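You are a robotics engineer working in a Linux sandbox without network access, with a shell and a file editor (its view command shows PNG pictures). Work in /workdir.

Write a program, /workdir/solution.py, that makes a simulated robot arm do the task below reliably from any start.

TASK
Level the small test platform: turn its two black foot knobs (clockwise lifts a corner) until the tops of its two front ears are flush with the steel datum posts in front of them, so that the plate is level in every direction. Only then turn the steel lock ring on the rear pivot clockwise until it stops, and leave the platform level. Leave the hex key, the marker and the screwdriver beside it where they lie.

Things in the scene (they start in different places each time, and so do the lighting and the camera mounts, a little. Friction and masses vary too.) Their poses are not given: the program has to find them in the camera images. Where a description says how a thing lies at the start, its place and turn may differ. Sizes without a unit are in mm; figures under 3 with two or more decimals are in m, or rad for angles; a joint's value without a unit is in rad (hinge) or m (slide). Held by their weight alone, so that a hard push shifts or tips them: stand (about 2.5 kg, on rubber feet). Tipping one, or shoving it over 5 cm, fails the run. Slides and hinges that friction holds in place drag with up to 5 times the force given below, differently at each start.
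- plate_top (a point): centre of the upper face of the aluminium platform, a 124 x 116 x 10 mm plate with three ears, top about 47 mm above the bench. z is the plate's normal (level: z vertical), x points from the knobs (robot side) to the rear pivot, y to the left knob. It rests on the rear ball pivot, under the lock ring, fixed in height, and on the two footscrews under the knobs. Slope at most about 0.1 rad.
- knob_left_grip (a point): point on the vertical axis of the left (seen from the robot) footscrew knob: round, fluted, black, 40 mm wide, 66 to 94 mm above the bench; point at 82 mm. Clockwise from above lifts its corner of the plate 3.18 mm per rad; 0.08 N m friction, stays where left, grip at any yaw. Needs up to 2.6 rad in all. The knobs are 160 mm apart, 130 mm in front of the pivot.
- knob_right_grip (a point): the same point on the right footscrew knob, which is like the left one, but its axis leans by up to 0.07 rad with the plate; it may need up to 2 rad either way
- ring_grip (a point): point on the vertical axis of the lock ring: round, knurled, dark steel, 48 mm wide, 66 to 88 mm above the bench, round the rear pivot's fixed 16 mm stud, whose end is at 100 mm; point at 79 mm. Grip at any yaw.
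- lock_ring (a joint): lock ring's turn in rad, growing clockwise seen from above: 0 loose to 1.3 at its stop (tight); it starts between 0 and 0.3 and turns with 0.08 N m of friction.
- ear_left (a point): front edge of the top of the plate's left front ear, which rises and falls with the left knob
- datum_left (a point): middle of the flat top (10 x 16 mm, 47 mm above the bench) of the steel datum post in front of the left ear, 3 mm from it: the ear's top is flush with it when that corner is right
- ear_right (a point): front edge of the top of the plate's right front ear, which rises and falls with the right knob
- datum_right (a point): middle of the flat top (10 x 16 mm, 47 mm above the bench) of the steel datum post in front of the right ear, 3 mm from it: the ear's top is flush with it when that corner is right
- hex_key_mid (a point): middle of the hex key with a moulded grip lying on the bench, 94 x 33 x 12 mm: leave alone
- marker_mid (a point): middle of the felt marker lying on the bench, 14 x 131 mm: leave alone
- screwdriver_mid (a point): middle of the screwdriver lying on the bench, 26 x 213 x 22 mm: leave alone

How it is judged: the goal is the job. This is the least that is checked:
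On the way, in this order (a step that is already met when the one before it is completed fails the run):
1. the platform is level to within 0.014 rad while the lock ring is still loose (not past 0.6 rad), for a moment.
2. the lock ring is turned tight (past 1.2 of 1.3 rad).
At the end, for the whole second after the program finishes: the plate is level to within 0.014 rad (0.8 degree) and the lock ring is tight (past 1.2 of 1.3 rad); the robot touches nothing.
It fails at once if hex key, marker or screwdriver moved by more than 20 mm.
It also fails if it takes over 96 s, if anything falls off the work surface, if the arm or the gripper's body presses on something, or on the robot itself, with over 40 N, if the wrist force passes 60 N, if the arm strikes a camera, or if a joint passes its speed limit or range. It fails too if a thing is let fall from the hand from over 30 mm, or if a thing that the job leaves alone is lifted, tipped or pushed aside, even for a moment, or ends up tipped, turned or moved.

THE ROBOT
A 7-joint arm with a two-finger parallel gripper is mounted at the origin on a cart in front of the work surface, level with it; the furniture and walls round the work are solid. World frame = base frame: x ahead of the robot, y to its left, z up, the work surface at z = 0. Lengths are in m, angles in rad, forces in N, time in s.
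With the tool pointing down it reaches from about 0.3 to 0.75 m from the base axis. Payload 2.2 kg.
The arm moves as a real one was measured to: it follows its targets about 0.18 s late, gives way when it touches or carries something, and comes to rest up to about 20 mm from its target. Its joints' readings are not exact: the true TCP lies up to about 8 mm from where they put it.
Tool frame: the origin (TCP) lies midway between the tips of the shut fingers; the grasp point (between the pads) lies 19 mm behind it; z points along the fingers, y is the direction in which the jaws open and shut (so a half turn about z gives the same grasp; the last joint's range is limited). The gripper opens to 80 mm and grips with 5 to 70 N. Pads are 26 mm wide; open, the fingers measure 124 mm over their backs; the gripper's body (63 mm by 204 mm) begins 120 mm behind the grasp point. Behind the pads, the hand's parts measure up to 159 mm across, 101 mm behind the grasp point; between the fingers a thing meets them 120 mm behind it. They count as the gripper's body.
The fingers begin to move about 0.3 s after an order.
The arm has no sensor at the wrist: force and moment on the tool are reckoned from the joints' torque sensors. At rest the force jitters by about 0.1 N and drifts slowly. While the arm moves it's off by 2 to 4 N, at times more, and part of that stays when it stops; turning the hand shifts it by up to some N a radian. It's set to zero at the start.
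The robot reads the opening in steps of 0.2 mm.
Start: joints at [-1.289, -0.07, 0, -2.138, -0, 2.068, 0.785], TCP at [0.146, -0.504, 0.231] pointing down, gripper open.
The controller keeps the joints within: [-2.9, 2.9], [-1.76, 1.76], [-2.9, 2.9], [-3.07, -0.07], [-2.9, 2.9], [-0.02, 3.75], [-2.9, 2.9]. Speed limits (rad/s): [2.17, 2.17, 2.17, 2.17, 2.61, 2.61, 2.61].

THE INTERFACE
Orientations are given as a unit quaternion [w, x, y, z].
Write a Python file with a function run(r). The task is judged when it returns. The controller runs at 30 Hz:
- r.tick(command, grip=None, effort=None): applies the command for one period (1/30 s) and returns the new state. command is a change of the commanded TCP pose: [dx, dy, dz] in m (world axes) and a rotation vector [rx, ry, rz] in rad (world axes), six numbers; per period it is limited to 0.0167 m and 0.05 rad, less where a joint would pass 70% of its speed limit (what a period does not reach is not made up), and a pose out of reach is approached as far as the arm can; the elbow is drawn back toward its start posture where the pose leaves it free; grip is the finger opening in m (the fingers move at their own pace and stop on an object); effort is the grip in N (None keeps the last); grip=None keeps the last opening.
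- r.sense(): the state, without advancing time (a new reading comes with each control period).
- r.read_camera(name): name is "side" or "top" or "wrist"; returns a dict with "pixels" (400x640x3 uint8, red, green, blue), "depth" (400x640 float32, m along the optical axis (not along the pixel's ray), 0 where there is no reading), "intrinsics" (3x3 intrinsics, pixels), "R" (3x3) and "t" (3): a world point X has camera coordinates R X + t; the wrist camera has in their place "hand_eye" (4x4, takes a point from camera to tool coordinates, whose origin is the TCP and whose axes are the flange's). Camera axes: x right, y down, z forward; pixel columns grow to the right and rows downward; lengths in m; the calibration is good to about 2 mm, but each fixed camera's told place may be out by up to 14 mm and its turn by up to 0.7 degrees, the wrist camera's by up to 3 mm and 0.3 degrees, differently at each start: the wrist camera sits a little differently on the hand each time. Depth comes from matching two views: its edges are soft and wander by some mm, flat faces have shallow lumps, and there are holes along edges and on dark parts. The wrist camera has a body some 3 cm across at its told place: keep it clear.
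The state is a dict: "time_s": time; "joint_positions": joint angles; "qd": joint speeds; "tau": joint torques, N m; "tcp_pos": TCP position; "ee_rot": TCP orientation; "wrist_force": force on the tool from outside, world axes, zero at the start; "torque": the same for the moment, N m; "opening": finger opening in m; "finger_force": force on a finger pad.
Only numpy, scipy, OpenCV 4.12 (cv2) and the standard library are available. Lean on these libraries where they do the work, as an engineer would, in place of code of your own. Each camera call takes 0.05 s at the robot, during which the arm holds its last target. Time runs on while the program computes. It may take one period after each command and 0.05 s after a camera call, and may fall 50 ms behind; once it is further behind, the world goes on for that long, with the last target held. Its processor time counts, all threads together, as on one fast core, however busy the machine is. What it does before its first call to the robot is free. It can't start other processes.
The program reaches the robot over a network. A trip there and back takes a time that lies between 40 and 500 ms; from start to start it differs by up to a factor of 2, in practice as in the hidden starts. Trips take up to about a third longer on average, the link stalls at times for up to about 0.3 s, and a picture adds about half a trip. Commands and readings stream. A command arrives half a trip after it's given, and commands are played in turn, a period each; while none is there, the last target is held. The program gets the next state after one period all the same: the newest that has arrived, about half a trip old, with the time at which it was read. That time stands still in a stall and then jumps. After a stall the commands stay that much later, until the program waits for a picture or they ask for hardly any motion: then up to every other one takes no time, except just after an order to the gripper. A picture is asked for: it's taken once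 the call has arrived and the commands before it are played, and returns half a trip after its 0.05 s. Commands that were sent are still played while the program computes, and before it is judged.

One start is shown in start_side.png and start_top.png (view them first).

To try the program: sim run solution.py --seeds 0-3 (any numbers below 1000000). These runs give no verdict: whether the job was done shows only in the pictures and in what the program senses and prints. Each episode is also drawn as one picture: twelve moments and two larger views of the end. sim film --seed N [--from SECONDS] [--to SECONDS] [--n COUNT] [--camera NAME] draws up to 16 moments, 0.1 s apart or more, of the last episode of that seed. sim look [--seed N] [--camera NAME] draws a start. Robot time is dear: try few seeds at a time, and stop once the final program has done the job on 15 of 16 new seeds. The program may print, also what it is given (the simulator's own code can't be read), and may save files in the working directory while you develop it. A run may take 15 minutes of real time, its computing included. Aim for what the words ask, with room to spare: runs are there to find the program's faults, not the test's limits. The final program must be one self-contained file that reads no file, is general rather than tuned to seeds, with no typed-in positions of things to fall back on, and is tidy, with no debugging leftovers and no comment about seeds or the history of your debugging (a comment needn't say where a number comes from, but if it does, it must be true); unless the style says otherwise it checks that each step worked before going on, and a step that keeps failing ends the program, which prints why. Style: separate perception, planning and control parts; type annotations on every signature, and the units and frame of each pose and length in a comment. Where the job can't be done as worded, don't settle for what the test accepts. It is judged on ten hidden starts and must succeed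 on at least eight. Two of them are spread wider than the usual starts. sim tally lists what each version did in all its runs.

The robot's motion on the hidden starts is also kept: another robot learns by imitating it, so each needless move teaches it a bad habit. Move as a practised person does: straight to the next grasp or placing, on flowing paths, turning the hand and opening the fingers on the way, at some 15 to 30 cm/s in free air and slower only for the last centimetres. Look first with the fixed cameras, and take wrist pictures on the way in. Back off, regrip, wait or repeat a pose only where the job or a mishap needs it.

View /workdir/start_side.png

View /workdir/start_top.png

```bash
cd /workdir; ls -la; sim --help; sim run --help; sim look --help; sim film --help; nproc; python3 -c "import matplotlib; print('mpl')"
```

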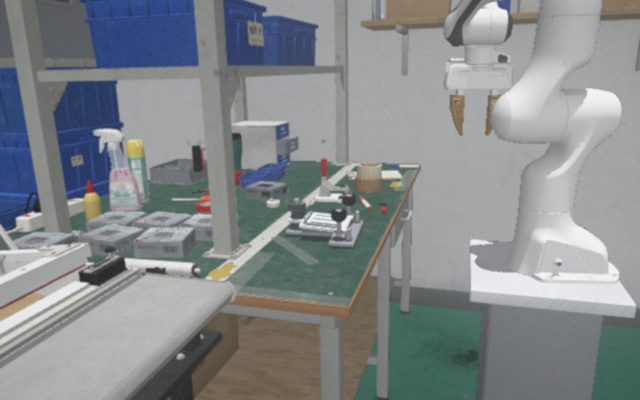

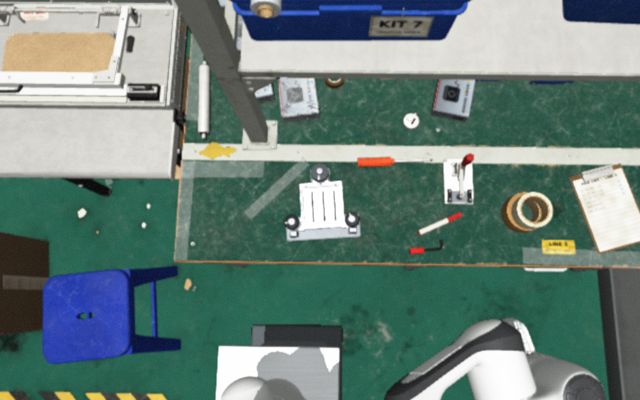

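```text
total 784
drwxr-xr-x  3 agent agent   4096 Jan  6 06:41 .
drwxr-xr-x 23 root  root    4096 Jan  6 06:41 ..
drwxr-xr-x  2 agent agent   4096 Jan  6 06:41 pics
-rw-r--r--  1 agent agent 391124 Jan  1  1970 start_side.png
-rw-r--r--  1 agent agent 395681 Jan  1  1970 start_top.png
usage: sim [-h] {run,look,film,tally} ...

positional arguments:
  {run,look,film,tally}

options:
  -h, --help            show this help message and exit
usage: sim run [-h] [--seeds SEEDS] [--film] program

positional arguments:
  program

options:
  -h, --help     show this help message and exit
  --seeds SEEDS
  --film
usage: sim look [-h] [--seed SEED] [--camera CAMERA]

options:
  -h, --help       show this help message and exit
  --seed SEED
  --camera CAMERA
usage: sim film [-h] [--seed SEED] [--from START] [--to STOP] [--n N]
                [--camera CAMERA]

options:
  -h, --help       show this help message and exit
  --seed SEED
  --from START
  --to STOP
  --n N
  --camera CAMERA
4
Traceback (most recent call last):
  File "<string>", line 1, in <module>
    import matplotlib; print('mpl')
    ^^^^^^^^^^^^^^^^^
ModuleNotFoundError: No module named 'matplotlib'
```

```bash
cd /workdir; sim look --seed 0; sim look --seed 0 --camera wrist; sim look --seed 1 --camera top;  ls pics; sim tally
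cat > grab0.py <<'E'
import numpy as np, pickle, time
def run(r):
    s=r.sense(); print(s)
    d={}
    for n in ['top','side','wrist']:
        d[n]=r.read_camera(n); print(n,{k:v for k,v in d[n].items() if k not in('pixels','depth')}, r.sense()['time_s'])
    d['s']=s
    pickle.dump(d,open('data/s_%d.pkl'%int(time.time()*1000),'wb'))
E
mkdir -p data; sim run grab0.py --seeds 0-3; ls data
```

```text
picture: /workdir/pics/look_1.png
picture: /workdir/pics/look_2.png
picture: /workdir/pics/look_3.png
look_1.png
look_2.png
look_3.png
no runs yet
seed 0: ran (1.72 s)
  peaks (forces smoothed over 0.04 s; joint_speed as a share of its limit): {'wrist_N': 0.06, 'joint_speed': 0.0}
  printed:
    {'time_s': 0.0, 'joint_positions': array([-1.28900168e+00, -7.12269641e-02,  2.87587247e-06, -2.14249272e+00,
           -8.13475085e-08,  2.06790571e+00,  7.85002767e-01]), 'qd': array([-1.69724285e-03, -3.48594063e-05, -1.82793810e-03,  3.36341961e-04,
            1.25572090e-03,  2.58001325e-03, -1.38414229e-04]), 'tau': array([-1.27607954e-02, -2.79740154e+01, -6.60913881e-02,  2.31880301e+01,
            5.69151409e-01,  2.54184698e+00,  9.12188672e-02]), 'tcp_pos': array([ 0.1455051 , -0.50260588,  0.2296005 ]), 'ee_rot': array([-0.00100924,  0.79939868, -0.60079858, -0.0013431 ]), 'wrist_force': array([0., 0., 0.]), 'torque': array([-0.00178398, -0.00115394, -0.00268339]), 'finger_force': 0.0, 'opening': 0.080568}
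    top {'intrinsics': array([[494.69268048,   0.        , 331.65144838],
           [  0.        , 494.69268048, 192.84957549],
           [  0.        ,   0.        ,   1.        ]]), 'R': array([[-0.00310988, -0.99999363,  0.0017521 ],
           [-0.98178075,  0.00272035, -0.18999781],
           [ 0.18999183, -0.00231105, -0.98178295]]), 't': array([-0.12046217,  0.5667033 ,  1.28947872])} 0.1167
    side {'intrinsics': array([[498.55107833,   0.        , 318.22768184],
           [  0.        , 498.55107833, 206.23753357],
           [  0.        ,   0.        ,   1.        ]]), 'R': array([[-0.96164109, -0.27413863, -0.00971719],
           [-0.06220271,  0.25242608, -0.96561478],
           [ 0.26716518, -0.92797041, -0.25979545]]), 't': array([0.4792786 , 0.1373008 , 1.11213355])} 0.25
    wrist {'intrinsics': array([[324.09420774,   0.        , 319.29321026],
           [  0.        , 324.09420774, 200.99714014],
           [  0.        ,   0.        ,   1.        ]]), 'hand_eye': array([[ 1.62460487e-03, -9.65328016e-01, -2.61034830e-01,
             7.66548752e-02],
           [ 9.99998672e-01,  1.53484245e-03,  5.47728825e-04,
             3.06751728e-03],
           [-1.28090643e-04, -2.61035373e-01,  9.65329228e-01,
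            -1.84249932e-01],
           [ 0.00000000e+00,  0.00000000e+00,  0.00000000e+00,
             1.00000000e+00]])} 0.3917
seed 1: ran (1.78 s)
  peaks (forces smoothed over 0.04 s; joint_speed as a share of its limit): {'wrist_N': 0.06, 'joint_speed': 0.0}
  printed:
    {'time_s': 0.0, 'joint_positions': array([-1.28899994e+00, -7.12253647e-02,  4.42104774e-07, -2.14249446e+00,
            4.11636114e-07,  2.06791033e+00,  7.84999318e-01]), 'qd': array([-0.0014538 ,  0.00058341,  0.00134829,  0.00177656,  0.0014647 ,
            0.00131634,  0.00033854]), 'tau': array([-1.10163449e-02, -2.79610350e+01, -5.98512518e-02,  2.32034818e+01,
            5.80714156e-01,  2.54683235e+00,  9.10156295e-02]), 'tcp_pos': array([ 0.14550504, -0.50260646,  0.22959926]), 'ee_rot': array([-0.0010091 ,  0.79939944, -0.60079757, -0.0013424 ]), 'wrist_force': array([0., 0., 0.]), 'torque': array([ 0.00264799, -0.00605849,  0.00179246]), 'finger_force': 0.0, 'opening': 0.080568}
    top {'intrinsics': array([[494.69268048,   0.        , 331.65144838],
           [  0.        , 494.69268048, 192.84957549],
           [  0.        ,   0.        ,   1.        ]]), 'R': array([[-0.01876504, -0.99982241, -0.00173835],
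           [-0.9858491 ,  0.01879241, -0.16657848],
           [ 0.16658156, -0.0014121 , -0.98602667]]), 't': array([-0.11865546,  0.52607075,  1.29368728])} 0.125
    side {'intrinsics': array([[498.55107833,   0.        , 318.22768184],
           [  0.        , 498.55107833, 206.23753357],
           [  0.        ,   0.        ,   1.        ]]), 'R': array([[-0.96692607, -0.25501338, -0.00470739],
           [-0.06587377,  0.26751645, -0.96129891],
           [ 0.24640338, -0.92919488, -0.27546733]]), 't': array([0.47485769, 0.14234956, 1.12990646])} 0.2833
    wrist {'intrinsics': array([[324.09420774,   0.        , 319.29321026],
           [  0.        , 324.09420774, 200.99714014],
           [  0.        ,   0.        ,   1.        ]]), 'hand_eye': array([[ 1.62460487e-03, -9.65328016e-01, -2.61034830e-01,
             7.66551777e-02],
           [ 9.99998672e-01,  1.53484245e-03,  5.47728825e-04,
             3.06431496e-03],
           [-1.28090643e-04, -2.61035373e-01,  9.65329228e-01,
            -1.84248173e-01],
           [ 0.00000000e+00,  0.00000000e+00,  0.00000000e+00,
             1.00000000e+00]])} 0.45
seed 2: ran (1.78 s)
  peaks (forces smoothed over 0.04 s; joint_speed as a share of its limit): {'wrist_N': 0.06, 'joint_speed': 0.0}
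  printed:
    {'time_s': 0.0, 'joint_positions': array([-1.28899759e+00, -7.12253050e-02,  1.56451508e-06, -2.14249288e+00,
           -1.48704596e-06,  2.06791173e+00,  7.85000481e-01]), 'qd': array([ 0.00100534,  0.00124764,  0.0005485 , -0.00087735,  0.00125918,
            0.00046688, -0.00017607]), 'tau': array([-1.29949662e-02, -2.79729495e+01, -7.92514385e-02,  2.31878885e+01,
            5.72707519e-01,  2.54272794e+00,  7.71785467e-02]), 'tcp_pos': array([ 0.14550666, -0.50260714,  0.22960008]), 'ee_rot': array([-0.00100753,  0.7994004 , -0.60079629, -0.00134176]), 'wrist_force': array([0., 0., 0.]), 'torque': array([ 0.00066689,  0.0034792 , -0.0018949 ]), 'finger_force': 0.0, 'opening': 0.080568}
    top {'intrinsics': array([[494.69268048,   0.        , 331.65144838],
           [  0.        , 494.69268048, 192.84957549],
           [  0.        ,   0.        ,   1.        ]]), 'R': array([[-0.03021298, -0.99948903, -0.01043344],
           [-0.98147573,  0.03164093, -0.18895564],
           [ 0.18918922,  0.00453125, -0.9819302 ]]), 't': array([-0.1144699 ,  0.55779596,  1.32049972])} 0.1167
    side {'intrinsics': array([[498.55107833,   0.        , 318.22768184],
           [  0.        , 498.55107833, 206.23753357],
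           [  0.        ,   0.        ,   1.        ]]), 'R': array([[-0.96071688, -0.27593893, -0.02967783],
           [-0.0465898 ,  0.26577139, -0.96290963],
           [ 0.27359177, -0.92370086, -0.268187  ]]), 't': array([0.51549675, 0.13839026, 1.11218668])} 0.2917
    wrist {'intrinsics': array([[324.09420774,   0.        , 319.29321026],
           [  0.        , 324.09420774, 200.99714014],
           [  0.        ,   0.        ,   1.        ]]), 'hand_eye': array([[ 1.62460487e-03, -9.65328016e-01, -2.61034830e-01,
             7.66554731e-02],
           [ 9.99998672e-01,  1.53484245e-03,  5.47728825e-04,
             3.06391433e-03],
           [-1.28090643e-04, -2.61035373e-01,  9.65329228e-01,
            -1.84247731e-01],
           [ 0.00000000e+00,  0.00000000e+00,  0.00000000e+00,
             1.00000000e+00]])} 0.45
seed 3: ran (1.74 s)
  peaks (forces smoothed over 0.04 s; joint_speed as a share of its limit): {'wrist_N': 0.06, 'joint_speed': 0.0}
  printed:
    {'time_s': 0.0, 'joint_positions': array([-1.28899928e+00, -7.12256190e-02, -1.78531031e-07, -2.14249308e+00,
            2.76042378e-06,  2.06790941e+00,  7.85001031e-01]), 'qd': array([ 0.00013634,  0.00157621, -0.00077772, -0.00048973,  0.00045262,
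           -0.00096029, -0.00039318]), 'tau': array([ 1.83490971e-04, -2.79674065e+01, -7.24745313e-02,  2.31760342e+01,
            5.72370053e-01,  2.55026207e+00,  9.37246879e-02]), 'tcp_pos': array([ 0.14550568, -0.50260661,  0.22959995]), 'ee_rot': array([-0.00100973,  0.7993986 , -0.60079869, -0.00134148]), 'wrist_force': array([0., 0., 0.]), 'torque': array([-0.00176235, -0.00244999, -0.00374646]), 'finger_force': 0.0, 'opening': 0.080568}
    top {'intrinsics': array([[494.69268048,   0.        , 331.65144838],
           [  0.        , 494.69268048, 192.84957549],
           [  0.        ,   0.        ,   1.        ]]), 'R': array([[-1.20084605e-02, -9.99927778e-01, -4.84594404e-04],
           [-9.84789403e-01,  1.19106661e-02, -1.73343499e-01],
           [ 1.73336752e-01, -1.60436512e-03, -9.84861308e-01]]), 't': array([-0.13358207,  0.54710407,  1.31927201])} 0.1167
    side {'intrinsics': array([[498.55107833,   0.        , 318.22768184],
           [  0.        , 498.55107833, 206.23753357],
           [  0.        ,   0.        ,   1.        ]]), 'R': array([[-0.95535352, -0.29421906,  0.02710699],
           [-0.10300594,  0.24566588, -0.9638662 ],
           [ 0.27692854, -0.92362515, -0.26500407]]), 't': array([0.48563561, 0.16797525, 1.1176517 ])} 0.2667
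    wrist {'intrinsics': array([[324.09420774,   0.        , 319.29321026],
           [  0.        , 324.09420774, 200.99714014],
           [  0.        ,   0.        ,   1.        ]]), 'hand_eye': array([[ 1.62460487e-03, -9.65328016e-01, -2.61034830e-01,
             7.66559398e-02],
           [ 9.99998672e-01,  1.53484245e-03,  5.47728825e-04,
             3.06671162e-03],
           [-1.28090643e-04, -2.61035373e-01,  9.65329228e-01,
            -1.84248631e-01],
           [ 0.00000000e+00,  0.00000000e+00,  0.00000000e+00,
             1.00000000e+00]])} 0.4083
4 run
s_1799217708700.pkl
s_1799217709025.pkl
s_1799217709377.pkl
s_1799217709701.pkl
```

```bash
cd /workdir; cat > v0.py <<'E'
import numpy as np,pickle,glob,cv2
rows=[]
for f in sorted(glob.glob('data/s_*.pkl')):
    d=pickle.load(open(f,'rb'))
    c=d['top'];K=c['intrinsics'];R=c['R'];t=c['t']
    v,u=np.mgrid[:400,:640];z=c['depth']
    P=(np.stack([(u-K[0,2])/K[0,0]*z,(v-K[1,2])/K[1,1]*z,z],-1)-t)@R
    h=np.clip((P[...,2]+0.02)/0.13,0,1)*255
    hc=cv2.applyColorMap(h.astype(np.uint8),cv2.COLORMAP_JET);hc[z==0]=0
    a=c['pixels'][130:280,220:440,::-1];b=hc[130:280,220:440]
    rows.append(np.hstack([cv2.resize(x,None,fx=3,fy=3,interpolation=cv2.INTER_CUBIC) for x in(a,b)]))
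cv2.imwrite('pics/a.png',np.vstack(rows))
E
python3 v0.py
```

View /workdir/pics/a.png

View /workdir/pics/look_2.png

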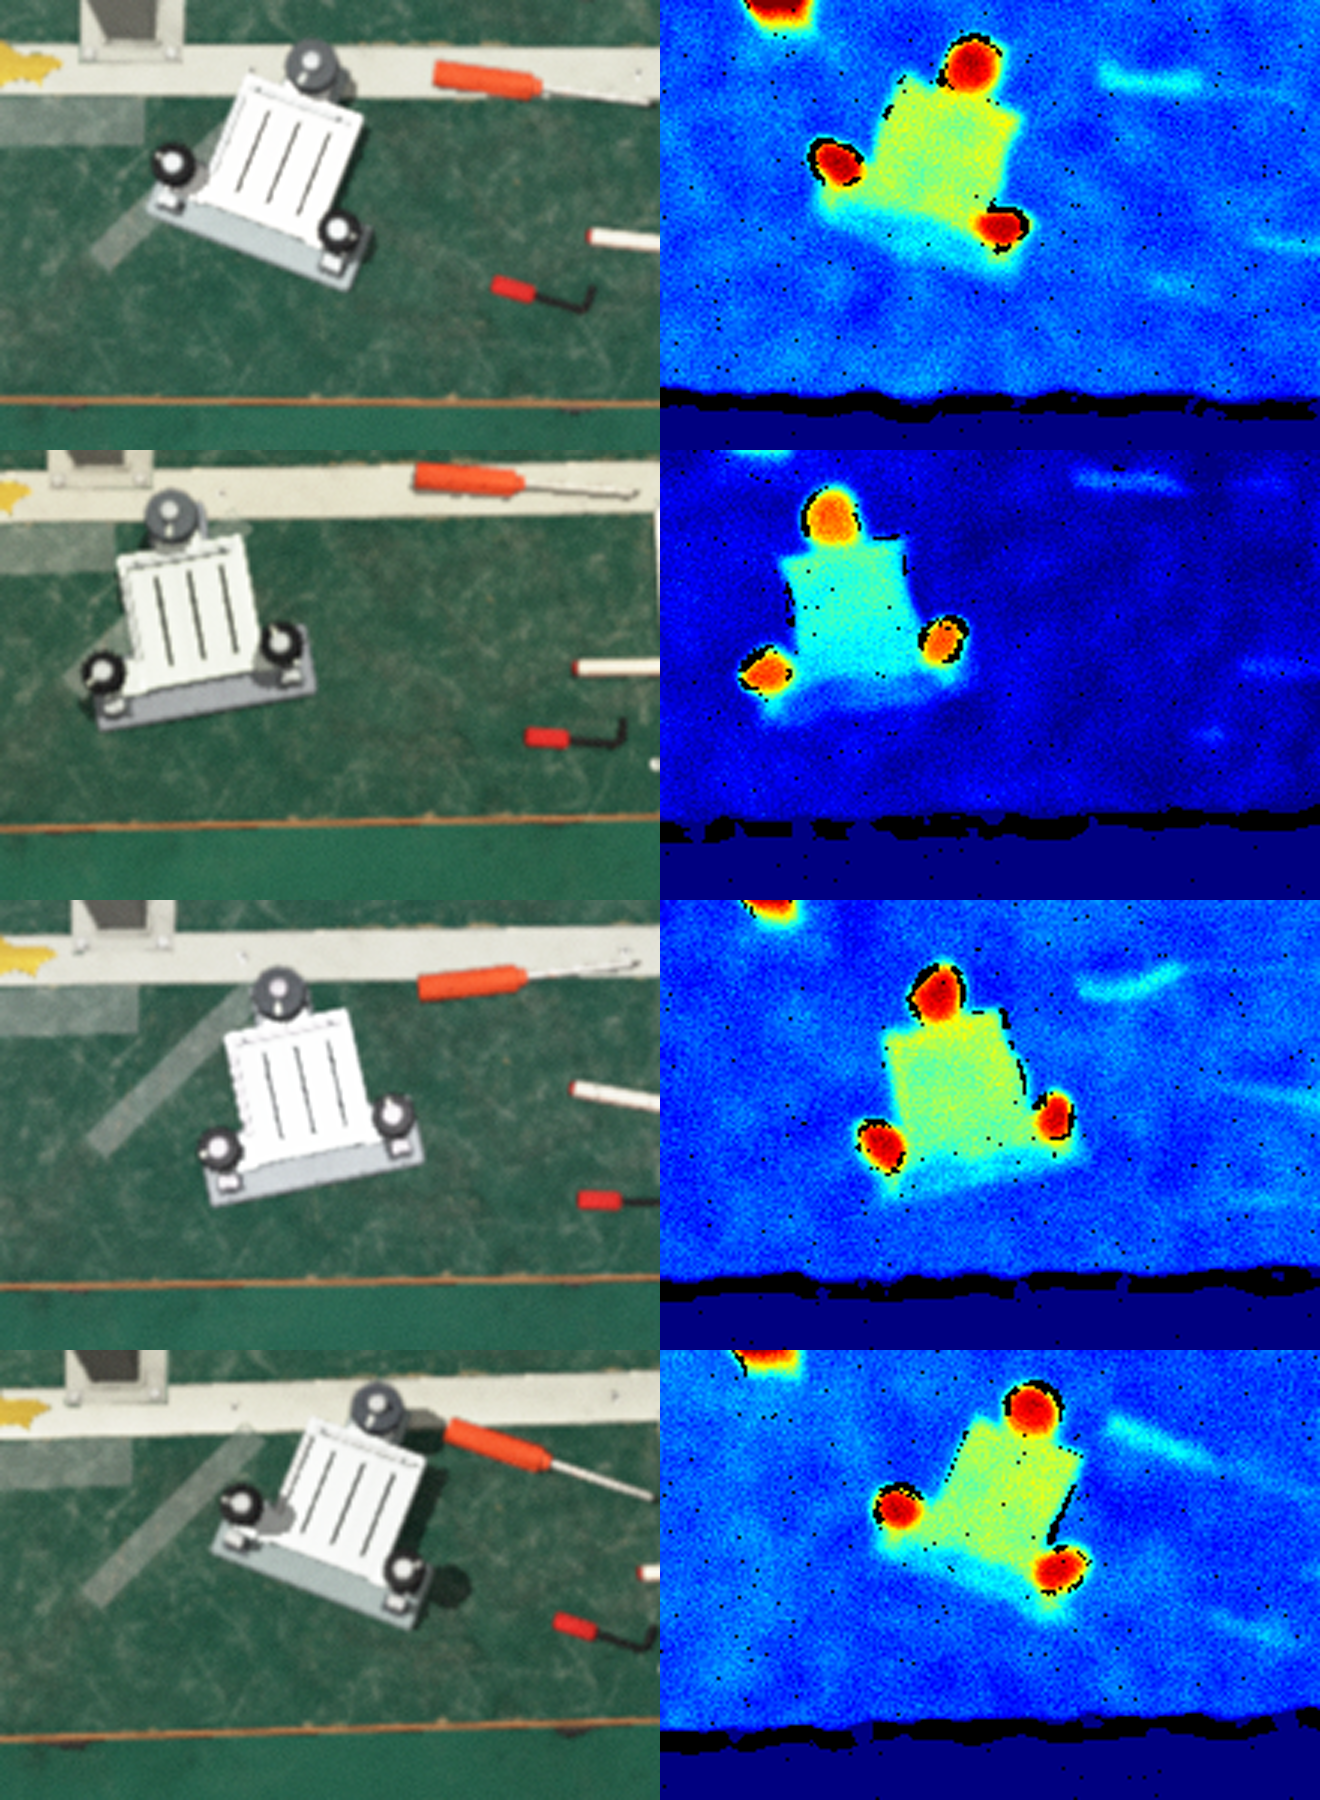

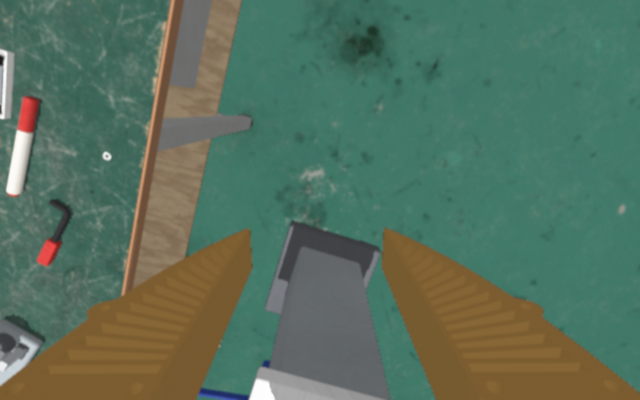

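```bash
cd /workdir; cat > v1.py <<'E'
import numpy as np,pickle,glob,cv2
def cloud(c):
    K=c['intrinsics'];R=c['R'];t=c['t']
    v,u=np.mgrid[:400,:640];z=c['depth']
    return (np.stack([(u-K[0,2])/K[0,0]*z,(v-K[1,2])/K[1,1]*z,z],-1)-t)@R, z>0
f=sorted(glob.glob('data/s_*.pkl'))[0]
d=pickle.load(open(f,'rb'))
P=np.vstack([p[m] for p,m in (cloud(d[n]) for n in('top','side'))])
print([-d[n]['R'].T@d[n]['t'] for n in ('top','side')])
im=np.zeros((800,1600,3),np.uint8)
P=P[np.argsort(P[:,2])]
Q=P[(P[:,2]>-0.05)&(P[:,2]<0.9)]
col=cv2.applyColorMap((np.clip(Q[:,2]/0.8,0,1)*255).astype(np.uint8)[:,None],cv2.COLORMAP_JET)[:,0]
r=((1.2-Q[:,0])*600).astype(int);c=((0.66-Q[:,1])*600).astype(int);m=(r>=0)&(r<800)&(c>=0)&(c<800)
im[r[m],c[m]]=col[m]
m0=abs(Q[:,1]-0.0)<0.45
r=((1.1-Q[:,2])*600).astype(int);c=800+((Q[:,0]+0.1)*600).astype(int);m=m0&(r>=0)&(r<800)&(c>=800)&(c<1600)
im[r[m],c[m]]=col[m]
for x in np.arange(0,1.2,.1):
    cv2.putText(im,'%.1f'%x,(0,int((1.2-x)*600)),0,.4,(255,255,255));cv2.putText(im,'%.1f'%x,(800+int((x+.1)*600),790),0,.4,(255,255,255));cv2.putText(im,'%.1f'%x,(800,int((1.1-x)*600)),0,.4,(255,255,255))
    cv2.putText(im,'%.1f'%(x-.6),(int((0.66-x+.6)*600),790),0,.4,(255,255,255))
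cv2.imwrite('pics/a.png',im)
for f in sorted(glob.glob('data/s_*.pkl')):
    d=pickle.load(open(f,'rb'));p,m=cloud(d['top'])
    k=m&(p[...,2]>.15)&(p[...,2]<.3)&(p[...,0]>.4)&(p[...,0]<.8)&(abs(p[...,1])<.3)
    print(np.percentile(p[k],[2,50,98],axis=0).round(3).tolist())
E
python3 v1.py
```

View /workdir/pics/a.png

```text
[array([ 0.31101334, -0.11902299,  1.37387167]), array([0.17231111, 1.12875751, 0.42616416])]
[[0.719, -0.191, 0.154], [0.723, 0.065, 0.234], [0.791, 0.094, 0.297]]
[[0.699, 0.066, 0.153], [0.704, 0.082, 0.231], [0.739, 0.114, 0.298]]
[[0.712, 0.041, 0.154], [0.717, 0.056, 0.232], [0.768, 0.091, 0.298]]
[[0.722, 0.054, 0.152], [0.726, 0.069, 0.239], [0.776, 0.101, 0.297]]
```

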